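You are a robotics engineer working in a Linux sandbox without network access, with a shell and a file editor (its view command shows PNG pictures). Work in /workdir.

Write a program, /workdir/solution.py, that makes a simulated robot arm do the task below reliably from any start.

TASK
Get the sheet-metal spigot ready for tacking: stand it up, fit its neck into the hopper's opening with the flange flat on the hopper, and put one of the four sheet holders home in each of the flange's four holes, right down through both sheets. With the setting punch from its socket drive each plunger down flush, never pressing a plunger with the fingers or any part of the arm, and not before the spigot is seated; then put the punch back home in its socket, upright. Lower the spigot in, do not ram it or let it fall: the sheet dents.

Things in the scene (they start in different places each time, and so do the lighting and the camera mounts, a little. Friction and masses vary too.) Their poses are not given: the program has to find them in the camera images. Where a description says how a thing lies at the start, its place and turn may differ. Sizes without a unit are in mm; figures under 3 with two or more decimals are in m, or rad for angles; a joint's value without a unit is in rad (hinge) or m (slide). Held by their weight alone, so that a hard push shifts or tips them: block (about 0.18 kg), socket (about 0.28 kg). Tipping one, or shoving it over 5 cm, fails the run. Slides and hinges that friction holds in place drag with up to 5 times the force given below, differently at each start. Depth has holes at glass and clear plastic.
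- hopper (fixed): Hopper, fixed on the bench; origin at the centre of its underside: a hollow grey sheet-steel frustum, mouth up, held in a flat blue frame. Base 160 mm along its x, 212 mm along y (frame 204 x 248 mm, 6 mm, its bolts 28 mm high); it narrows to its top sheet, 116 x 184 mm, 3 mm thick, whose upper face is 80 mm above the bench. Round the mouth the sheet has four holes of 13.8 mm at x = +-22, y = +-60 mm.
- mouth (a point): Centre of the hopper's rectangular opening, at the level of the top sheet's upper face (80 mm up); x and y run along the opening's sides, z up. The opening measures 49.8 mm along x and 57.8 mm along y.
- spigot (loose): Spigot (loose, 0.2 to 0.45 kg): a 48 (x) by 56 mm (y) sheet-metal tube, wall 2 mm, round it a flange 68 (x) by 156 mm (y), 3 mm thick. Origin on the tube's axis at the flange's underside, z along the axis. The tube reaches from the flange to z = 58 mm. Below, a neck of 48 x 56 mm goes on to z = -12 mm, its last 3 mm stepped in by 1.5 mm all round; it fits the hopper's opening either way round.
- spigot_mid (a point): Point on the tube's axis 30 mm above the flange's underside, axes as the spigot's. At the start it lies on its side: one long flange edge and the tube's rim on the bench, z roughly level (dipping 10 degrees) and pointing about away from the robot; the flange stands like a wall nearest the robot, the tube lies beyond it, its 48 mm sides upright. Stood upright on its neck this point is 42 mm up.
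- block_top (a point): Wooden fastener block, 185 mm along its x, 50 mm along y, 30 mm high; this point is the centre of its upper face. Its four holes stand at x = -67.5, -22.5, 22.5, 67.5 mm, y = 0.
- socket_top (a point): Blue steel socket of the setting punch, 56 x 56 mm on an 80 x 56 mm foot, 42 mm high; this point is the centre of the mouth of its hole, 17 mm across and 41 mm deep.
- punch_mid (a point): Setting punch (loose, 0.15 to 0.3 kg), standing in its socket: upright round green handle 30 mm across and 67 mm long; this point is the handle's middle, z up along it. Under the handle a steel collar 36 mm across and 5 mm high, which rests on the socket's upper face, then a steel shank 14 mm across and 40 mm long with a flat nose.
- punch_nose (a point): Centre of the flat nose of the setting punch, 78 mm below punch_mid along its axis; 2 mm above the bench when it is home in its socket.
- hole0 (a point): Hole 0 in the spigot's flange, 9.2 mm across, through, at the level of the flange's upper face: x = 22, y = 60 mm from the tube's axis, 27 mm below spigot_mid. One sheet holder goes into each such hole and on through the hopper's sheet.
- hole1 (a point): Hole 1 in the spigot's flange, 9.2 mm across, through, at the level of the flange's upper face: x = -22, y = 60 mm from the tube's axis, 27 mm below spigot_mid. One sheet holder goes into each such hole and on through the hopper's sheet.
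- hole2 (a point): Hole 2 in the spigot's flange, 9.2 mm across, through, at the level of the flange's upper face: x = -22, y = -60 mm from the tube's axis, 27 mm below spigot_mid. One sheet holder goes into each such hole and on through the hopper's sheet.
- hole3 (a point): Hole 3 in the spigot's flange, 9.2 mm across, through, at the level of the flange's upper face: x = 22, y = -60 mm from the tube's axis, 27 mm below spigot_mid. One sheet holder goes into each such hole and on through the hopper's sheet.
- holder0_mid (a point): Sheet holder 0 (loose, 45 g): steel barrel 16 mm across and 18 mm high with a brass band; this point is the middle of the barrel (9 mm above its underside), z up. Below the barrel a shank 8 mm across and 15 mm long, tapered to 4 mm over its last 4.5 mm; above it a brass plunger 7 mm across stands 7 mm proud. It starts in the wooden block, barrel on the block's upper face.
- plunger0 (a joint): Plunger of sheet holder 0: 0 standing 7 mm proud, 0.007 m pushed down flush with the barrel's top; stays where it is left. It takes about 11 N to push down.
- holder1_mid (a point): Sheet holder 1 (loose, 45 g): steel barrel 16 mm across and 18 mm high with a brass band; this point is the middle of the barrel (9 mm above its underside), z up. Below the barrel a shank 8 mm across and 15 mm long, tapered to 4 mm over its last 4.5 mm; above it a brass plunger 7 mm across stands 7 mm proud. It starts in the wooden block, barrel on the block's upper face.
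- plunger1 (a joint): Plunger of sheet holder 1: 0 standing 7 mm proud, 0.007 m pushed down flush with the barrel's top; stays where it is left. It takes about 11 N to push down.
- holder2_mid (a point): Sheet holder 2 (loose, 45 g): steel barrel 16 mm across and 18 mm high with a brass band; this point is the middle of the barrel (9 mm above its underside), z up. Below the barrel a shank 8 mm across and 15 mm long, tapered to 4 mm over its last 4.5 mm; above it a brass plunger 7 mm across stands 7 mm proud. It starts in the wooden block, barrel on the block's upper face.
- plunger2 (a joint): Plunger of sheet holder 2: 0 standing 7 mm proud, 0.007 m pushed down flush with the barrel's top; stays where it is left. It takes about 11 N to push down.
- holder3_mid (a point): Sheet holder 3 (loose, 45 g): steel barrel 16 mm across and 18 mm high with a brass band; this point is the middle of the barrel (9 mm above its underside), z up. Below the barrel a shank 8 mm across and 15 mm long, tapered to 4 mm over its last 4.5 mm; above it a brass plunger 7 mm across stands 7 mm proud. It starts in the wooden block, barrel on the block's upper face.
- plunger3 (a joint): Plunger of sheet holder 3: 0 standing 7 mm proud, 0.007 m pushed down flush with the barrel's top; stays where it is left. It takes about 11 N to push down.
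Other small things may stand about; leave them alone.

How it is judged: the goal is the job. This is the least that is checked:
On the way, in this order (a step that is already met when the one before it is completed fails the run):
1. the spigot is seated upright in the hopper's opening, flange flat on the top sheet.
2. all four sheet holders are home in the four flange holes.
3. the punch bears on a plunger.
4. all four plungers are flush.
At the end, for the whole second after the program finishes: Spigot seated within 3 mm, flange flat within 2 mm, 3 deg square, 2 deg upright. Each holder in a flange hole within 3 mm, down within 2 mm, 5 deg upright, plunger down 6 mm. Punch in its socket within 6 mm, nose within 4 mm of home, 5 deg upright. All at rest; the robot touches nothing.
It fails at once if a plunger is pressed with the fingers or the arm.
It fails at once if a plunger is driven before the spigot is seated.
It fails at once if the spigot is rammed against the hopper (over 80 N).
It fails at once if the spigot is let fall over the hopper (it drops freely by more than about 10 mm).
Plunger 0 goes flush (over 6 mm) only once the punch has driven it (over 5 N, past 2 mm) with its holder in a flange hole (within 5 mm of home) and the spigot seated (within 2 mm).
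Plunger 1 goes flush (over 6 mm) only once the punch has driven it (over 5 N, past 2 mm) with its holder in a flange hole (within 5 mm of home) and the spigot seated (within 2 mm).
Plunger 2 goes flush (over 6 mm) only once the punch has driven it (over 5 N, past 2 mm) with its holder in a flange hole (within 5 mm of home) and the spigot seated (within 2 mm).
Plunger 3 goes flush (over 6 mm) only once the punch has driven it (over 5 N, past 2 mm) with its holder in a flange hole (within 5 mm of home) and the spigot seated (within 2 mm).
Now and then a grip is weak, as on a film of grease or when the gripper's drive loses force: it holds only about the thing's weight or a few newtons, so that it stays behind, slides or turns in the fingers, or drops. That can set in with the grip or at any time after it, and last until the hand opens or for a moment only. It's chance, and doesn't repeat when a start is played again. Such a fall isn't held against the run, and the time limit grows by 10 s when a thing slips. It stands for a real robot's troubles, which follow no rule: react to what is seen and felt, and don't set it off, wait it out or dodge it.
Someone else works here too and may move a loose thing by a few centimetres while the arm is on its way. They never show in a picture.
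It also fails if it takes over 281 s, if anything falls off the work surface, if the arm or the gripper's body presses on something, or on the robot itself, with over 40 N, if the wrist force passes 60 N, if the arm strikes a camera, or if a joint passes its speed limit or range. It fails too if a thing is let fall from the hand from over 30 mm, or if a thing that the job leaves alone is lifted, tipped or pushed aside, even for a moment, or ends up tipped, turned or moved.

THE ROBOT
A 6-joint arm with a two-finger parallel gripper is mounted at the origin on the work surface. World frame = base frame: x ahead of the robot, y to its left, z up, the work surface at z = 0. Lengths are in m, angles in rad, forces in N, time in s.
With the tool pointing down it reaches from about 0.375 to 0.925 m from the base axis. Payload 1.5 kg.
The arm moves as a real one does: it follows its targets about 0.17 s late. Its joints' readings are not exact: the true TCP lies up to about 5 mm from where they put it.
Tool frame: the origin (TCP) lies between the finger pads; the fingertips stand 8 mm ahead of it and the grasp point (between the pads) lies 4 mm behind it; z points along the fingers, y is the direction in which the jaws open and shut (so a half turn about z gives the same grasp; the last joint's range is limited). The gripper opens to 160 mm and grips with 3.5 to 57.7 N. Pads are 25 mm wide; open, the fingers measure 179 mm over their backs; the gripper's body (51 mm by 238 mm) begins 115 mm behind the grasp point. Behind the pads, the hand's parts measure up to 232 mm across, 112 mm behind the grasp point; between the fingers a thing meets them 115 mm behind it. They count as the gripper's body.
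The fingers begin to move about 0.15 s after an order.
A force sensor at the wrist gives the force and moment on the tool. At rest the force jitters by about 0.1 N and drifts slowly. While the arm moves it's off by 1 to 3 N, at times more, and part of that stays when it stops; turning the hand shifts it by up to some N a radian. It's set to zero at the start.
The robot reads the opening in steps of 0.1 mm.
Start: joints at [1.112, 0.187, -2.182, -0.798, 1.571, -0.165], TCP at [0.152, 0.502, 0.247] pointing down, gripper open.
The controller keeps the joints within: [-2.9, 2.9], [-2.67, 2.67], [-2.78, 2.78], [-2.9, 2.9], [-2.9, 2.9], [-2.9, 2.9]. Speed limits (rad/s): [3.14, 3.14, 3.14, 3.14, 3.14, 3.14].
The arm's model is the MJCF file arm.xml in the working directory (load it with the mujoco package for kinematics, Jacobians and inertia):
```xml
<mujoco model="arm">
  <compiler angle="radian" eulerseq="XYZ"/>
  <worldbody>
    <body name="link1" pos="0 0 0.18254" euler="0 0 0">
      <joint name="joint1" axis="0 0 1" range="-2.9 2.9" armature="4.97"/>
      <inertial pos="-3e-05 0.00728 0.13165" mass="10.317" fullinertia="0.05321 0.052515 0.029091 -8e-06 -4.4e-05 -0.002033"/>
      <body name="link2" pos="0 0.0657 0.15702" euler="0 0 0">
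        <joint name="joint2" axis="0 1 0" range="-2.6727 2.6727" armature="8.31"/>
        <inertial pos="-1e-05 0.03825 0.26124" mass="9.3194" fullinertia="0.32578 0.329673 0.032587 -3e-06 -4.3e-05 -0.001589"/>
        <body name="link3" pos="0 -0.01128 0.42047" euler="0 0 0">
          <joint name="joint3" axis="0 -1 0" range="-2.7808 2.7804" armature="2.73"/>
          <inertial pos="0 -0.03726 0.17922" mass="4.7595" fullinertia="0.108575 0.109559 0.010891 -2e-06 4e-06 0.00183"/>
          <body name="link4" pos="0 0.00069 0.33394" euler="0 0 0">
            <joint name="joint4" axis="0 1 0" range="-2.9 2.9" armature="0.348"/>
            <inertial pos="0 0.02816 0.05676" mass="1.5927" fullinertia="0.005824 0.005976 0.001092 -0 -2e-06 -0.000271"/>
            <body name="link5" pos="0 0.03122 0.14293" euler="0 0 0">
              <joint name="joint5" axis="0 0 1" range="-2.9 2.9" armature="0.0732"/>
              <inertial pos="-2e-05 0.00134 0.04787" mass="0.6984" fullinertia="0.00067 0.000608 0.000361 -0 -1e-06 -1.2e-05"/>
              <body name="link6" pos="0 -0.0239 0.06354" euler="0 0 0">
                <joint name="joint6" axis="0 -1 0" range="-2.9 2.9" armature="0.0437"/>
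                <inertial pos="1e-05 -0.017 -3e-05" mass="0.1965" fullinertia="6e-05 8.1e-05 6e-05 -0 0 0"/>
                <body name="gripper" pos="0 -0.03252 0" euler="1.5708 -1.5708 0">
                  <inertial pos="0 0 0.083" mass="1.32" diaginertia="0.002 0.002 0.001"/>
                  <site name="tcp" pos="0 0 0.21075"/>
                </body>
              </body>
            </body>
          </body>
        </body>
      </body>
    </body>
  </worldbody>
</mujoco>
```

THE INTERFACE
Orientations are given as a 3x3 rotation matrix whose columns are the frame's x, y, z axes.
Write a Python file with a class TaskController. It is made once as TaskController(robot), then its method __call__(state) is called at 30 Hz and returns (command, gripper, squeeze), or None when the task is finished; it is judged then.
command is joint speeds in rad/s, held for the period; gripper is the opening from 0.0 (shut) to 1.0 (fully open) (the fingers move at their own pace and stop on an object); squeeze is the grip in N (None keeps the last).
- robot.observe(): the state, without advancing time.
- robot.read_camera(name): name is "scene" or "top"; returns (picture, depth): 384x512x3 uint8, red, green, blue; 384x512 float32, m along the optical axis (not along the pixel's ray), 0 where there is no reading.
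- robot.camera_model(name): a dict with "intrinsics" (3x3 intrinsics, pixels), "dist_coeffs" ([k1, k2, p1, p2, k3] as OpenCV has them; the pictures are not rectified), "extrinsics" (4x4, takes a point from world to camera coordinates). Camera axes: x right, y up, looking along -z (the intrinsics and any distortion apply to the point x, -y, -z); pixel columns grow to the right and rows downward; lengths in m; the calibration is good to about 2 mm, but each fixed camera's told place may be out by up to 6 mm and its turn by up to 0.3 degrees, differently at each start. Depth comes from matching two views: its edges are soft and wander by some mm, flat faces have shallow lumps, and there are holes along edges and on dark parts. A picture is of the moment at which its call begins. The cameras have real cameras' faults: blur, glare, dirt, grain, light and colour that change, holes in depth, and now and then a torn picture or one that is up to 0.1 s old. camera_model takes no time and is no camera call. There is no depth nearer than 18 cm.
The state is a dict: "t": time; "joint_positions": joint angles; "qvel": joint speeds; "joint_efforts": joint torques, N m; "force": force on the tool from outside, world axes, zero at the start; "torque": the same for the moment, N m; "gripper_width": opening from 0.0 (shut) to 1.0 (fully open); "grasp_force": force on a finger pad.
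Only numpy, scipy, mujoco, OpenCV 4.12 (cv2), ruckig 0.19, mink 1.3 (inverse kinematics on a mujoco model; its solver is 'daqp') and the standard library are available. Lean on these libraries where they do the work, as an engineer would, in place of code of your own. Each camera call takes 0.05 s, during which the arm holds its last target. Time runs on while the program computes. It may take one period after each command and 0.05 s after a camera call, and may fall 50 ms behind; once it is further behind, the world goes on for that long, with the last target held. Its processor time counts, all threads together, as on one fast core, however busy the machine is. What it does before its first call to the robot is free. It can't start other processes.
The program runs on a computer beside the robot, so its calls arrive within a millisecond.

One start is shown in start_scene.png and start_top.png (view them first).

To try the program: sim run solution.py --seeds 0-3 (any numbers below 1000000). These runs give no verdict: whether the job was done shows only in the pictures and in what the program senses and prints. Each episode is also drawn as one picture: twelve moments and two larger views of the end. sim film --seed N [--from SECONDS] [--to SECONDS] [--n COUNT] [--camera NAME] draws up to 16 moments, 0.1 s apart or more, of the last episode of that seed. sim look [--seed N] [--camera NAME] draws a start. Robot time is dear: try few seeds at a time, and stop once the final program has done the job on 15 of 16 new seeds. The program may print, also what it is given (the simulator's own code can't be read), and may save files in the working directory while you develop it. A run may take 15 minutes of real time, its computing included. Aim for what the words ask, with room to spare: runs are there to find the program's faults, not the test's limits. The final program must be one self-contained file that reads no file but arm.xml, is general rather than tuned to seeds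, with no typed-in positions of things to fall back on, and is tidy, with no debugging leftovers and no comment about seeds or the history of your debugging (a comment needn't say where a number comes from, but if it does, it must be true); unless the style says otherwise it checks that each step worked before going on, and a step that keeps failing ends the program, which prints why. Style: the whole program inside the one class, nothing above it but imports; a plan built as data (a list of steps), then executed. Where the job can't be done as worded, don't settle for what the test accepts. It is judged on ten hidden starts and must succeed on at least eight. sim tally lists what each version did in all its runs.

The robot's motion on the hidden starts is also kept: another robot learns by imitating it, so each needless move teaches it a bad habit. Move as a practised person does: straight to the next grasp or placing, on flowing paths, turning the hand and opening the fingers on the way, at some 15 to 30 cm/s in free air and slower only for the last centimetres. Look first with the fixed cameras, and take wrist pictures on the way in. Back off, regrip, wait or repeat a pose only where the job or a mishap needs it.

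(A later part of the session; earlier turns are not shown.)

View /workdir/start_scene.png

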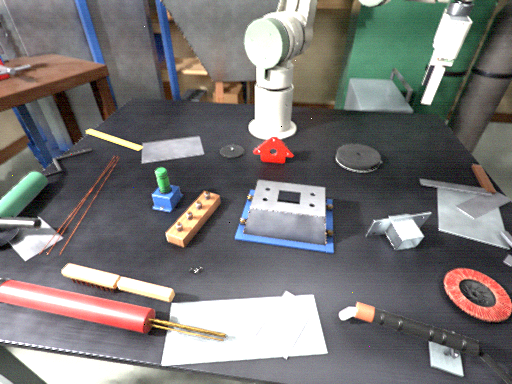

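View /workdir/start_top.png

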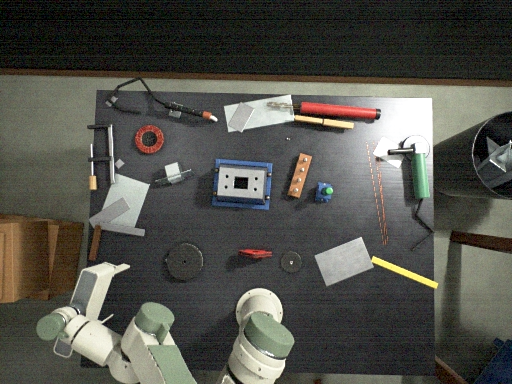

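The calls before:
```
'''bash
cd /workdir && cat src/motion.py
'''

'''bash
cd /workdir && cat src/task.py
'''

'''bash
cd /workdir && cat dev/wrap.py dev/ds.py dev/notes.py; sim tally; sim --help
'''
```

```text
    # ------------------------------------------------------------------ motion
    # The hand's course is a sum of overlapping minimum-jerk pieces. A point on it is nine numbers:
    # the TCP's position as the joints read it, and joint angles that give its orientation.

    @staticmethod
    def ease(u):
        u = min(max(u, 0.0), 1.0)
        return u ** 3 * (10 - 15 * u + 6 * u * u)

    @staticmethod
    def duration(delta):
        length = np.linalg.norm(delta[:3])
        return max(0.25 + length / 0.28 + min(4 * length, 0.25), 0.3 + np.abs(delta[3:]).max() / 1.15)

    @staticmethod
    def shift(vector):
        return np.r_[vector, np.zeros(6)]

    def course(self, base, pieces, time):
        return base + sum(delta * self.ease((time - start) / span) for start, span, delta in pieces)

    def destination(self):
        return self.course(self.base, self.pieces, np.inf)

    def joints_at(self, point, near):
        T = self.fk(point[3:])
        T[:3, 3] = point[:3]
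        return self.ik(T, near)

    def point_for(self, q):
        """The course point at which the true joint angles are q."""
        return np.r_[self.fk(q - self.joint_error)[:3, 3], q - self.joint_error]

    def follow(self):
        """Joint speeds that take the controller's target to the next point of the course."""
        self.clock += self.DT
        done = [p for p in self.pieces if p[0] + p[1] <= self.clock]
        self.pieces = [p for p in self.pieces if p[0] + p[1] > self.clock]
        self.base = self.course(self.base, done, np.inf) - self.shift(self.UP * self.creep * self.DT)
        q = self.joints_at(self.course(self.base, self.pieces, self.clock), self.target)
        if q is None:
            return np.zeros(6)
        limit = self.arm.jnt_range[:, 1] - 0.02
        speed = (np.clip(q, -limit, limit) - self.target) / self.DT
        speed /= max(1.0, np.abs(speed).max() / 2.3)
        self.target = self.target + speed * self.DT
        return speed

    def glide(self, delta, span=None):
        self.pieces.append((self.clock, span or self.duration(delta), delta))

    def hold(self):
        """Drop the rest of the course and hold the arm where it is now."""
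        self.pieces, self.creep, self.base = [], 0.0, np.r_[self.fk(self.q)[:3, 3], self.q]

    def brake(self):
        """Drop the rest of the course and come smoothly to rest."""
        now, before = (self.course(self.base, self.pieces, self.clock - t) for t in (0, self.DT))
        delta = (now - before) / self.DT * 0.4 / 1.875
        self.pieces, self.creep, self.base = [(self.clock - 0.2, 0.4, delta)], 0.0, now - delta / 2
        self.bump = np.inf

    def pause(self, seconds):
        for _ in range(round(seconds / self.DT)):
            yield

    def arrive(self, early=0.0):
        """Wait until the course has only `early` seconds left."""
        end = max([start + span for start, span, _ in self.pieces], default=self.clock)
        yield from self.pause(end - early - self.clock)

    def clearance(self, q, width, poses, need):
        """Room to spare around the arm and the hand; `need` adds or changes bodies' margins."""
        self.stage(q, width, poses)
        mujoco.mj_collision(self.model, self.data)
        need = {"link3": 0.015, "link4": 0.015, "link6": 0.015, "gripper": 0.012, "left": 0.004, "right": 0.004, **need}
        room = 0.015
        for pair, distance in zip(self.owner[self.data.contact.geom], self.data.contact.dist):
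            moving = [name for name in pair if name in need]
            joined = len(moving) == 2 and ("link3" not in pair or "link4" in pair) or {"link2", "link3"} == set(pair)
            if moving and not joined:
                room = min(room, distance - max(need[name] for name in moving))
        return room

    def reach(self, goal):
        """Joint angles (elbow up, within the limits) for the TCP pose `goal`, or None."""
        wrist = goal[:3, 3] - 0.243 * goal[:3, 2]
        heading = np.arctan2(wrist[1], wrist[0])
        pitch = np.arctan2(goal[:2, 2] @ [np.cos(heading), np.sin(heading)], -goal[2, 2])
        q = np.array([heading, 0.9, -1.7, np.pi / 2 - pitch - 2.6, np.pi / 2, 0.0])
        turn = self.fk(q)[:3, :3].T @ goal[:3, :3]
        q[5] = np.arctan2(turn[1, 0], turn[0, 0])
        q = self.ik(goal, q)
        if q is None:
            return None
        q[5] = (q[5] + np.pi) % (2 * np.pi) - np.pi
        return q if self.allowed(q, 0.06) else None

    def allowed(self, q, margin):
        return (np.abs(q) < self.arm.jnt_range[:, 1] - margin).all() and q[2] < -0.25 - 2 * margin and 0.35 < q[4] < 2.8

    def arch(self, start, goal, rise, up, down):
        """Pieces of a course out along `exit`, up, across and down, and the times at which it crosses.

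        It sets off across once it is `up` above the start, and is across while still `down` above the goal.
        """
        level = max(start[2] + max(self.exit[2], up + 0.01 * (up > 0)), goal[2] + down + 0.01 * (down > 0)) + rise
        out = self.shift(self.exit)
        lift = self.shift(self.UP * min(level - start[2] - self.exit[2], max(up - self.exit[2], 0) + 2 * rise + 0.015))
        sink = self.shift(self.UP * -min(level - goal[2], down + rise + 0.04))
        cross = goal - start - out - lift - sink
        t_out = self.duration(out) + 0.05 if self.exit.any() else self.DT
        t_lift, t_cross, t_sink = self.duration(lift), self.duration(cross), self.duration(sink) + 0.15
        pieces = [(0.0, t_out, out), (0.4 * t_out, t_lift, lift)]
        free = next(t for t in np.arange(0, 5, 0.02) if self.course(np.zeros(9), pieces, t)[2] >= up - 1e-9)
        lead = next(u for u in np.arange(0, 1.01, 0.02) if (1 - self.ease(1 - u)) * -sink[2] >= down - 1e-9) * t_sink
        slack = t_cross * (0.0002 / (np.linalg.norm(cross[:3]) + 0.02)) ** (1 / 3)  # while it has barely moved
        begin = max(0.0, free - slack)
        end = max(begin + t_cross + max(lead - slack, 0.1), 0.4 * t_out + 0.5 * t_lift + t_sink * (sink[2] < -0.01))
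        return pieces + [(begin, t_cross, cross), (end - t_sink, t_sink, sink)], free

    def obstruction(self, start, goal, pieces, free, width):
        """The first time at which a course comes too near something or leaves the joints' range, if any."""
        poses, q, time = self.poses(), self.joints_at(start, self.target), free
        while time < pieces[-1][0] + pieces[-1][1]:
            point = self.course(start, pieces, time)
            q = self.joints_at(point, q)
            if q is None or not self.allowed(q, 0.025):
                return time
            # Near its ends the course may pass as close to things as the ends themselves are.
            gap = min(0.013, 0.4 * min(np.linalg.norm(point[:2] - end[:2]) for end in (start, goal)) - 0.002)
            need = dict.fromkeys(["left", "right"], gap)
            if self.held:
                poses[self.held], need[self.held] = self.pose(self.held, q), gap
            fingers = max(width, self.width() - 0.12 * max(time - free - 0.5, 0))
            room = min(self.clearance(q + self.joint_error, w, poses, need) for w in {fingers, min(width, self.width())})
            if room < -0.001:
                return time
            time += 0.035 + 4 * room
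        return None

    def hop(self, q_goal, width):
        """Set out for the joint angles q_goal on a low, free arch; gives the time until it is clear of the start."""
        start, goal = self.destination(), self.point_for(q_goal)
        rise, up, down = 0.0, 0.75 * self.exit[2], 0.0
        for count in range(30):
            pieces, free = self.arch(start, goal, rise, up, down)
            time = self.obstruction(start, goal, pieces, free, width)
            if time is None:
                break
            here = self.course(start, pieces, time)
            behind, ahead = (np.linalg.norm(here[:2] - end[:2]) for end in (start, goal))
            if behind < min(0.04, ahead):
                up += 0.012
            elif ahead < 0.04:
                down += 0.012
            else:
                rise += 0.015
            if count % 5 == 4:
                yield
        else:
            raise self.Mishap("there is no free path")
        self.note("hop", count, rise, up, down, np.array([p[:2] for p in pieces]).ravel())
        self.pieces += [(self.clock + begin, span, delta) for begin, span, delta in pieces]
        self.loosen("joints", [0.0003] * 6)
        self.exit, self.bump, self.wary = np.zeros(3), self.BUMP, self.clock + 0.7
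        return free

    def aim(self, goal, span, level=True):
        """Bend the course so that it ends with the TCP at the pose `goal` (or, without `level`, above it)."""
        q = self.ik(goal, self.target + self.joint_error)
        if q is None:
            raise self.Mishap("the goal is out of reach")
        delta = self.point_for(q) - self.destination()
        delta[2] *= level
        self.note("aim", delta[:3] * 1e3)
        self.glide(delta, span)
```

```text
    # ------------------------------------------------------------------ picking and placing

    def grasps(self, name):
        """Ways to hold a thing as it now lies: (TCP pose in the thing's frame, width, cost)."""
        f, pose = self.frame, self.pose(name)
        upright, flips = pose[2, 2] > 0.9, (0, np.pi)
        if name == "spigot":
            across = abs(pose[2, 1]) > 0.5
            tilts = [0, 110, -110, 135, -135, 90, -90] if pose[2, 2] < -0.5 else [0, 20, -20]
            return [(f((0, 0, 0.025), "zyz", [across * np.pi / 2, np.pi + tilt, flip]), 0.048 if across else 0.056,
                     upright * tilt ** 2)
                    for tilt in np.radians([*tilts, *range(-70, -29, 5), *range(30, 71, 5)]) for flip in flips]
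        width = 0.029 if name == "punch" else 0.015
        if upright:
            along = (np.linalg.inv(pose) @ self.pose("hopper"))[:2, 0]
            place = (0, 0, -0.024 if name == "punch" else 0.002)
            return [(f(place, "zy", [np.arctan2(along[1], along[0]) + turn, np.pi]), width, abs(np.sin(turn)))
                    for turn in np.radians(np.arange(0, 360, 30))]
        # A round thing on its side is taken at a slant, the pads' low corner just clear of what it lies on.
        up = np.arctan2(pose[2, 1], pose[2, 0])
        low, ahead = (-0.0125, 0.004) if name == "punch" else (-0.0058, 0.002)
        ways = []
        for slant in np.radians([25, 30, 35, 45, 55, 90] if name == "punch" else [25, 30, 35, 40, 90]):
            sin, cos = np.sin(slant), np.cos(slant)
            place = (low + 0.008 * sin + 0.0125 * cos, 0, (ahead + 0.008 * cos - 0.0125 * sin) * (cos > 0.1))
            ways += [(f(angles=up) @ f(place, "yz", [np.pi + slant, flip]), width, slant) for flip in flips]
        return ways

    def choose(self, name, targets, need=None):
        """The cheapest free way to take a thing to a target: (grasp, width, joints at the grasp, target's index)."""
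        handling, poses = self.handling(name), self.poses()
        touching = {"left": 0.0005, "right": 0.0005}
        options = []
        grasps = [(np.linalg.inv(self.local[name]), self.held_width, 0)] if self.held else self.grasps(name)
        for count, (grasp, width, cost) in enumerate(grasps):
            q, room = self.q, 0.015
            if not self.held:
                q, above = (self.reach(poses[name] @ grasp @ self.frame((0, 0, -back)))
                            for back in (0, handling["approach"]))
                if q is None or above is None or abs(above[5] - q[5]) > 1:
                    continue
                room = min(self.clearance(x, width + 2 * handling["room"], poses, touching) for x in (q, above))
            for index, target in enumerate(targets if room >= 0 else []):
                there = self.reach(target @ grasp)
                if there is not None:
                    total = cost + 0.3 * np.linalg.norm(q - self.q) + 0.5 * np.linalg.norm(there - q)
                    options.append((total, room, there, grasp, width, q, index))
            if room >= 0 and (len(targets) > 8 or count % 12 == 11):
                yield
        best = np.inf, None
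        for count, (total, room, there, grasp, width, q, index) in enumerate(sorted(options, key=lambda o: o[0])):
            if total > best[0]:
                break
            placed = {**poses, name: self.frame(self.UP * (need or 0)) @ targets[index]}
            above = self.ik(self.frame(self.UP * (handling["depth"] + 0.03)) @ targets[index] @ grasp, there)
            if above is None or not self.allowed(above, 0.05):
                continue
            margins = {name: 0.008} if need else {}
            lifted = self.ik(self.frame(self.UP * 0.006 * (name in self.HOLDERS)) @ targets[index] @ grasp, there)
            room = min(room, self.clearance(lifted, width + 0.012, placed, {**touching, **margins}))
            total += 60 * (0.015 - room) * (name == "spigot")
            if room >= 0 and total < best[0]:
                best = total, (grasp, width, q, index)
            if count % 40 == 39:
                yield
        return best[1]

    def pick(self, name, grasp, width, q):
        """Go to a thing, seeing on the way that it is still there, and close the fingers on it."""
        handling = self.handling(name)
        carrier = self.parent[name] if self.parent[name] in ("block", "socket") else name
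        above = self.ik(self.pose(name) @ grasp @ self.frame((0, 0, -handling["approach"])), q)
        clear = yield from self.hop(above, width + 2 * handling["room"])
        yield from self.pause(clear + 0.1)
        self.opening = width + 2 * handling["room"]
        yield from self.arrive(0.3)
        self.aim(self.pose(name) @ grasp, 0.85 + 5 * handling["approach"])
        yield from self.pause(0.33)
        views = [self.snap(camera) for camera in self.CAMERAS[:1 + (carrier == name)]]
        if carrier not in self.HOLDERS and self.moved(views, carrier):
            self.hold()
            self.exit = -0.02 * self.pose("gripper")[:3, 2]
            print(f"{self.state['t']:.1f} s: the {carrier} has been moved")
            self.doubted = name
            yield from self.pause(self.LAG)
            yield from self.find_moved([self.snap(camera, 3) for camera in self.CAMERAS], carrier)
            self.doubted = None
            return False
        if name in self.HOLDERS and self.presence(views, "spigot", self.pose("spigot"))[0] < 0.5:
            self.hold()
            self.doubted = "spigot"
            raise self.Mishap("the spigot is no longer in its seat")
        self.bump, self.doubted = 8.0, name
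        yield from self.fit(views, list({"gripper", carrier, *["punch"] * (name == "punch")}))
        self.aim(self.pose(name) @ grasp, 0.45)
        yield from self.arrive()
        self.opening, self.squeeze = 0.0, handling["squeeze"]
        yield from self.pause(0.2)
        yield from self.fit([self.snap(camera) for camera in self.CAMERAS], ["gripper"])
        for _ in range(30):
            before = self.width()
            yield
            if abs(self.width() - before) < 0.0002 and self.state["grasp_force"] > 1:
                break
        self.note("grip", name, self.width() * 1e3, self.state["grasp_force"])
        if abs(self.width() - width) > 0.0025:
            self.opening = width + 2 * handling["room"]
            raise self.Mishap(f"the fingers closed to {self.width() * 1e3:.0f} mm on the {name}")
        self.take(name, grasp, carrier)
        return True

    def take(self, name, grasp, carrier):
        """The closed fingers have squared and centred the thing, and may have nudged what carried it."""
        self.hand_over(name, "gripper")
        self.note("offset", name, self.log(self.local[name] @ grasp) * 1e3)
        free = np.array([1, 0, 1, 0, 1, 0])
        self.local[name] = self.exp(self.log(self.local[name] @ grasp) * free) @ np.linalg.inv(grasp)
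        turn, F = np.kron(np.eye(2), grasp[:3, :3]), np.eye(len(self.cov))
        F[self.slot[name], self.slot[name]] = turn @ np.diag(free) @ turn.T
        self.cov = F @ self.cov @ F.T
        if carrier != name:
            self.loosen(carrier, [0.0015, 0.0015, 0, 0, 0, 0.02])
        self.held, self.held_width, self.doubted = name, self.width(), None
        self.weakened = self.bad_grip = False
        self.exit = self.UP * (self.handling(name)["depth"] * (1.9 if name == "punch" else 1.0) + 0.012)

    def let_go(self, parent):
        name, self.held = self.held, None
        self.opening = self.held_width + 0.014
        self.hand_over(name, parent)
        self.exit = self.UP * 0.8 * self.handling(name)["approach"]
        yield from self.pause(0.2)

    def tool_for(self, pose, height=0.0):
        """Pose of the TCP that puts the held thing at `height` above `pose`."""
        return self.frame(self.UP * height) @ pose @ np.linalg.inv(self.local[self.held])

    def bring(self, home, height, watch):
        """Carry the held thing to `height` above home(), looking on the way in; leaves it sinking slowly."""
        name = self.held
        q = self.reach(self.tool_for(home(), height + 0.02))
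        if q is None:
            self.bad_grip = True
            raise self.Mishap(f"cannot carry the {name} there in this grip")
        yield from self.hop(q, self.held_width)
        yield from self.arrive(0.25)
        self.creep, self.bump = 0.022, 10.0
        yield from self.pause(0.5)
        views = [self.snap(camera) for camera in self.CAMERAS]
        if name not in self.HOLDERS:
            watch = [*watch, name]
            if not (yield from self.check_grip(views)):
                raise self.Mishap(f"the {name} has shifted in the fingers")
        if "socket" in watch and self.moved(views, "socket"):
            self.brake()
            yield from self.find_moved(views, "socket")
            raise self.Mishap("the socket has been moved")
        yield from self.fit(views, ["gripper", *watch])
        self.aim(self.tool_for(home(), height), 0.3, level=False)
        while self.pose(name)[2, 3] > home()[2, 3] + height + 0.004:
            yield

    def comply(self, force, gain):
        """Give way to a sideways force."""
        self.base[:2] += np.clip(gain * (force[:2] - np.clip(force[:2], -1.2, 1.2)), -0.003, 0.003) * self.DT

    def lower(self, level, depth, zero):
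        """Lower the held thing until it bears on something; gives its height above `level` then."""
        self.bump, touching = np.inf, False
        heights = collections.deque(maxlen=8 if self.held in self.HOLDERS else 3)  # a tapered tip may yet slide in
        for _ in range(240):
            force, height = self.force() - zero, self.pose(self.held)[2, 3] - level
            if force[2] > 2.5 and not touching:
                self.base[2] += self.fk(self.q)[2, 3] - 0.0002 - self.course(self.base, self.pieces, self.clock)[2]
            touching = force[2] > (1.0 if touching else 2.5)
            if height < -0.005 or touching and abs(height) < 0.0012:
                break
            if touching:
                self.creep = 0.0002 * (8 - force[2])
                heights.append(height)
                if len(heights) == heights.maxlen and heights[0] - height < 0.0001 and force[2] > 3:
                    break
            else:
                entering = height > depth - 0.002
                pace = 0.014 if entering else np.clip(3.5 * (height - 0.004), 0.011, 0.06)
                self.creep = min(pace, max(self.creep, 0.002) + 0.004)
                heights.clear()
            self.comply(force, 0.00025)
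            yield
        self.creep = 0.0
        self.note("lower", self.held, height * 1e3, force)
        return height

    def touch_down(self, support, pose, play):
        """The held thing was felt to bear at `pose`, give or take `play` sideways."""
        unloaded = self.joints_at(np.r_[self.base[:2], self.fk(self.q)[2, 3], self.base[3:]], self.q)
        self.q = unloaded if unloaded is not None else self.q
        self.note("felt", self.held, self.log(np.linalg.inv(pose) @ self.pose(self.held)) * 1e3)
        self.felt(self.held, support, np.linalg.inv(self.pose(support)) @ pose, [play, play, 0.0004, 1, 1, 1])

    def insert(self, home, support):
        """Lower the held thing into its fit, feeling for the way in if it stands on the rim, and let go."""
        name, handling, zero = self.held, self.handling(self.held), self.force(5)
        inside = 0.007 if name == "spigot" else handling["depth"] - 0.003
        sideways = self.pose("gripper")[:2, 1] / np.linalg.norm(self.pose("gripper")[:2, 1])
        axes = np.array([[sideways[1], -sideways[0]], sideways])
        pattern = sorted(itertools.product(range(-3, 4), range(-1, 2)), key=lambda p: p[0] ** 2 + 1.5 * p[1] ** 2)
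        stride, steps = None, None
        for _ in range(24):
            height = yield from self.lower(home()[2, 3], handling["depth"], zero)
            if height < inside:
                break
            # The spigot's stepped end finds the opening first, and then allows finer steps.
            wanted = handling["stride"] * (2.5 if name == "spigot" and height > 0.0105 else 1)
            if stride is None or wanted < stride:
                stride, steps = wanted, iter(np.diff(pattern[:17], axis=0) @ axes * wanted)
            step = next(steps, None)
            if step is None:
                break
            self.glide(self.shift(self.UP * 0.002), 0.2)
            yield from self.pause(0.17)
            self.glide(self.shift(np.r_[step, 0]), 0.25)
            yield from self.pause(0.3)
        if height >= inside:
            self.bad_grip = True
            raise self.Mishap(f"the {name} will not go in")
        sure = abs(height) < 0.0018
        if sure:
            self.touch_down(support, home(), 0.8 * handling["play"])
        seat = np.linalg.inv(self.pose(support)) @ home()
        yield from self.let_go(support)
        play = handling["play"] * (name == "spigot")
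        seat[:2, 3] += np.clip(self.local[name][:2, 3] - seat[:2, 3], -play, play)
        self.seat(name, support, self.frame(seat[:3, 3]))
        if not sure:
            self.doubted = name
            yield from self.look_for(name)
            if self.parent[name] != support:
                raise self.Mishap(f"the {name} is not home")

    def set_down(self, name):
        """Put a thing on a free spot of the bench, lying so that it can be taken in a better grip."""
        here, rests = self.pose(name)[:3, 3], self.rests(name)
        others = np.vstack([self.surface[n] @ T[:3, :3].T + T[:3, 3] for n, T in self.poses().items() if n != name])
        spots = np.array([(r * np.cos(a), r * np.sin(a), 0) for r in (0.48, 0.55, 0.62) for a in np.arange(-9, 10) / 10])
        spots = spots[cKDTree(others[:, :2]).query(spots[:, :2])[0] > 0.1]
        spots = spots[np.argsort(np.linalg.norm(spots - here, axis=1))[:6]]
        outward = [self.frame(s, "z", np.arctan2(s[1], s[0])) for s in spots]
        wishes = [[T @ self.frame(angles=a) @ rests[0] for T in outward for a in (0, -0.6, 0.6)]]
        if name == "spigot":
            wishes.insert(0, [T @ self.frame(angles=a) @ rests[1] for T in outward[:2] for a in np.arange(12) * np.pi / 6])
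        if self.held:
            hand, drop = self.pose("gripper"), self.pose(name)
            lowest = (self.surface[name] @ drop[2, :3]).min()
            wishes.append([self.frame(s - hand[:3, 3] * [1, 1, 0] - self.UP * (drop[2, 3] + lowest)) @ drop for s in spots])
        for targets in wishes:
            choice = yield from self.choose(name, targets, need=0.011)
            if choice:
                break
        else:
            self.doubted = None if self.held else name
            raise self.Mishap(f"cannot get a hold of the {name}")
        target = targets[choice[3]]
        self.note("set_down", name, choice[2], self.reach(target @ choice[0]))
        if not self.held and not (yield from self.pick(name, *choice[:3])):
            return
        yield from self.bring(lambda: target, 0.006, [])
        height = yield from self.lower(target[2, 3], 0.0, self.force(5))
        steady = name == "spigot" and target[2, 2] > 0.999 and abs(height) < 0.003
        yield from self.let_go("world")
        if steady:
            self.put(name, "world", self.frame((*self.pose(name)[:2, 3], 0)) @ self.frame(-target[:3, 3] * [1, 1, 0]) @ target,
                     [0.002, 0.002, 0, 0, 0, 0.03])
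        else:
            self.doubted = name
            yield from self.look_for(name)

    def fetch(self, name, support, place):
        """Get a thing in hand so that it can go upright to `place` on `support`; gives that pose as a function."""
        for _ in range(self.TRIES):
            pose = self.pose(name)
            if name == "spigot":
                groups = [[self.pose(support) @ self.frame(angles=a) for a in (0, np.pi)]]
            else:
                groups = [[self.frame(angles=a) for a in np.arange(12) * np.pi / 6]]
                if pose[2, 2] > 0.9:
                    groups.insert(0, [self.frame(angles=np.arctan2(pose[1, 0], pose[0, 0]))])
            choice = None
            for turns in groups if not (self.held and self.bad_grip) else []:
                def home(turn=None):
                    T = (turns[choice[3]] if turn is None else turn).copy()
                    T[:3, 3] = (self.pose(support) @ place)[:3, 3]
                    return T

                choice = yield from self.choose(name, [home(turn) for turn in turns])
                if choice:
                    break
            if not choice:
                yield from self.set_down(name)
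            elif self.held or (yield from self.pick(name, *choice[:3])):
                self.note("fetched", name, np.degrees(np.arccos(min(1, -choice[0][2, 2]))), self.q, self.reach(home() @ choice[0]))
                return home
        raise self.Mishap(f"cannot get a useful grip on the {name}")

    def deliver(self, name, support, place):
        """Put a thing home in its fit."""
        if self.occupant(support, place[:3, 3]):
            return
        home = yield from self.fetch(name, support, place)
        yield from self.bring(home, self.handling(name)["depth"] + 0.004, [support])
        yield from self.insert(home, support)

    # ------------------------------------------------------------------ steps

    def survey(self):
        if self.holes:
            return
        views = [self.snap(camera, 3) for camera in self.CAMERAS]
        yield from self.fit(views, ["world"])
        for name in ("hopper", "spigot", "block"):
            yield from self.find(views, name, self.rests(name)[:1])
        yield from self.find(views, "punch", [self.frame((0, 0, 0.0805))])
        yield from self.find_socket(views, self.pose("punch")[:3, 3])
        self.seat("punch", "socket", self.seats("punch", "socket")[0])
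        for name in self.HOLDERS:
            self.seat(name, "block", self.seats(name, "block")[0])
        yield from self.fit(views, ["hopper", "spigot", "block", "socket", "punch", "gripper"])
        yield
        self.map_clutter(views)
        # The holes far from the block come first, so that no holder is carried over another.
        block = (np.linalg.inv(self.pose("hopper")) @ self.pose("block"))[:2, 3]
        self.holes = [self.frame((*h, 0.012)) for h in sorted(self.HOLES, key=lambda h: h @ (block * [0.1, 1]))]

    def seat_spigot(self):
        yield from self.deliver("spigot", "hopper", self.frame((0, 0, 0.08)))

    def fit_holder(self, index):
        waiting = [n for n in self.HOLDERS if self.parent[n] != "spigot"]
        if waiting:
            name = min(waiting, key=lambda n: (self.parent[n] == "block",
                                               np.linalg.norm(self.pose(n)[:2, 3] - self.pose("hopper")[:2, 3])))
            yield from self.deliver(name, "spigot", self.holes[index])

    def drive_plunger(self, index):
        """Press until the plunger has run its travel and the force climbs above its drag."""
        if index in self.flush:
            return
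        hole = self.holes[(0, 1, 3, 2)[index]]
        if self.held and (self.bad_grip or self.local["punch"][2, 2] > -0.97):
            yield from self.return_punch()
        elif not self.held and self.parent["punch"] != "socket":
            yield from self.return_punch()
        home = yield from self.fetch("punch", "spigot", self.frame(self.UP * (0.009 + 0.0785)) @ hole)
        yield from self.bring(home, 0.009, ["socket"] if index == 1 else [])
        zero, self.bump = self.force(5), np.inf
        last, drags, trace = np.inf, [], []
        for _ in range(240):
            force, height = self.force() - zero, self.pose("punch")[2, 3] - home()[2, 3]
            trace.append(f"{height * 1e3:.1f}:{force[2]:.0f}")
            if force[2] > 6 and last < np.inf:
                self.driven[index] += last - height
                if last - height > 0.00008:
                    drags.append(force[2])
            last = height
            drag = np.median(drags) if len(drags) > 5 else self.drag
            if force[2] > (min(drag + 7, 54) if height < 0.0008 else 52 if self.driven[index] < 0.006 else min(drag + 20, 52)) or height < -0.005:
                break
            self.creep = 0.012 if height > 0.0035 and force[2] < 30 else 0.007 if force[2] < 40 else 0.004
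            self.comply(force, 0.0004)
            yield
        self.note("press", self.driven[index] * 1e3, drag, " ".join(trace[::3]))
        self.hold()
        self.exit = self.UP * 0.014
        if self.driven[index] < 0.0058 or height < -0.005:
            self.bad_grip = self.driven[index] < 0.002
            raise self.Mishap("the plunger did not run its travel")
        self.drag = drag
        self.flush.add(index)
        self.loosen("punch", [0, 0, 0.001, 0, 0, 0])
        self.touch_down("spigot", home(), 1.0)

    def return_punch(self):
        self.bad_grip = False
        yield from self.deliver("punch", "socket", self.frame((0, 0, 0.0385)))

    def withdraw(self):
        self.glide(self.shift(self.exit + self.UP * 0.03))
        yield from self.arrive(-self.LAG)
```

```text

import os, pickle, hashlib, copy, time
np.set_printoptions(precision=2,suppress=True,linewidth=220)
Base=TaskController
class Rec:
    def __init__(s,r): s.r=r; s.dir=None; s.n=0
    def camera_model(s,n):
        m=s.r.camera_model(n)
        if s.dir is None:
            s.id=hashlib.md5(np.array(m["extrinsics"]).tobytes()).hexdigest()[:5]
            s.dir="/workdir/data/r_"+s.id; os.makedirs(s.dir,exist_ok=True)
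            for f in os.listdir(s.dir): os.remove(s.dir+"/"+f)
            s.f=open(s.dir+"/log.pkl","wb"); print("id",s.id)
            s.w("models",{k:s.r.camera_model(k) for k in ("scene","top")})
        return m
    def w(s,*a): pickle.dump(a,s.f); s.f.flush()
    def observe(s): st=s.r.observe(); s.w("obs",st); return st
    def read_camera(s,n):
        a,b=s.r.read_camera(n)
        with open(f"{s.dir}/{s.n}.pkl","wb") as f: pickle.dump((a,(b*16000).astype(np.uint16)),f)
        s.w("cam",n,s.n); s.n+=1
        return a,b
class TaskController(Base):
    ARM_FILE="/workdir/arm.xml"
    def __init__(s,r): super().__init__(Rec(r))
    def note(s,*a):
        line="%.2f "%s.state["t"]+" ".join("%.3f"%x if isinstance(x,float) else str(x) for x in a)
        s.robot.w("note",line)
        if a[0] in VERBOSE: print(line)
    def snap(s,name,count=1):
        n=s.robot.n; v=super().snap(name,count); v["ids"]=list(range(n,s.robot.n)); return v
    def dump(s,kind,views,*a):
        s.robot.w("dump",kind,s.state["t"],[{k:v[k] for k in ("camera","ids","q","qvel","width")} for v in views],a,
                  {k:getattr(s,k) for k in ("local","parent","cov","joint_error","lenses","q","held","held_width","state","holes")})
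    def map_clutter(s,views):
        s.dump("clutter",views); super().map_clutter(views)
    def check_grip(s,views):
        s.dump("grip",views,s.held)
        if CFG.get("nogrip"):
            yield; return True
        return (yield from super().check_grip(views))
    def moved(s,views,name): s.dump("moved",views,name); return super().moved(views,name)
    def find_in_seat(s,views,name): s.dump("seat",views,name); return (yield from super().find_in_seat(views,name))
    def find_fallen(s,views,name): s.dump("fallen",views,name); return (yield from super().find_fallen(views,name))
    def fit(s,views,names,only=None):
        if not only: s.dump("fit",views,names)
        return (yield from super().fit(views,names,only))
    def __call__(s,st):
        s.robot.w("tick",st)
        out=super().__call__(st)
        s.robot.w("cmd",out,s.target,s.held,s.joint_error.copy())
        return out
VERBOSE=()
CFG=eval(open('/workdir/dev/cfg.txt').read())
import sys; sys.path.insert(0,"/workdir/dev")
import pickle,time,copy,glob
from rd import *
o=open("dev/off.py").read()
exec(open("dev/core.py").read()); exec(o[o.index("def run(g)"):o.index("def survey")])
np.set_printoptions(precision=2,suppress=True,linewidth=220)
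class Fake:
    def __init__(s,rid): s.rid=rid; s.L=read(f"data/r_{rid}/log.pkl"); s.st=next(r[1] for r in s.L if r[0]=="obs")
    def camera_model(s,n): return s.L[0][1][n]
    def observe(s): return s.st
    def read_camera(s,n):
        a,b=pickle.load(open(f"data/r_{s.rid}/{s.ids.pop(0)}.pkl","rb")); return a,(b/16000).astype(np.float32)
class C(TaskController):
    loud=False
    def note(s,*a):
        s.last=a
        if s.loud: print("   ",*["%.3f"%x if isinstance(x,(float,np.floating)) else x for x in a])
def cases(rid,kinds):
    f=Fake(rid); c=C(f)
    for r in f.L:
        if r[0]=="dump" and (r[1] in kinds or r[1]=="clutter"):
            def restore(r=r):
                for k,v in copy.deepcopy(r[5]).items(): setattr(c,k,v)
            restore(); views=[]
            for v in r[3]:
                f.ids=list(v["ids"]); w=c.snap(v["camera"],len(f.ids)); w.update(v); views.append(w)
            if r[1]=="clutter": c.map_clutter(views)
            if r[1] in kinds: c.restore=restore; yield c,r[1],r[2],views,r[4]
import sys; sys.path.insert(0,"/workdir/dev")
from rd import *
for r in read(f"/workdir/data/r_{sys.argv[1]}/log.pkl"):
    if r[0]=="note" and (len(sys.argv)<3 or r[1].split()[1] in sys.argv[2:]): print(r[1])
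version 1, dev/cap.py: 6 runs, on seeds 0-5; peak wrist force 0 N, highest fall 0 mm, largest shift of a thing to be left alone 0 mm
version 2, dev/exp1.py: 1 runs, on seeds 0; peak wrist force 60 N, highest fall 0 mm, largest shift of a thing to be left alone 0 mm
version 3, dev/exp1.py: 1 runs, on seeds 0; peak wrist force 11 N, highest fall 0 mm, largest shift of a thing to be left alone 0 mm
version 4, dev/run.py: 1 runs, on seeds 1; peak wrist force 18 N, highest fall 0 mm, largest shift of a thing to be left alone 0 mm
version 5, dev/run.py: 1 runs, on seeds 1; peak wrist force 5 N, highest fall 0 mm, largest shift of a thing to be left alone 1 mm
version 6, dev/run.py: 1 runs, on seeds 0; peak wrist force 20 N, highest fall 0 mm, largest shift of a thing to be left alone 3 mm
version 7, dev/run.py: 1 runs, on seeds 2; peak wrist force 6 N, highest fall 0 mm, largest shift of a thing to be left alone 0 mm
version 8, dev/run.py: 4 runs, on seeds 2-5; peak wrist force 36 N, highest fall 48 mm, largest shift of a thing to be left alone 6 mm
version 9, dev/run.py: 4 runs, on seeds 3-6; peak wrist force 19 N, highest fall 0 mm, largest shift of a thing to be left alone 2 mm
The program as it stands hasn't run.
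usage: sim [-h] {run,look,film,tally} ...

positional arguments:
  {run,look,film,tally}

options:
  -h, --help            show this help message and exit
```

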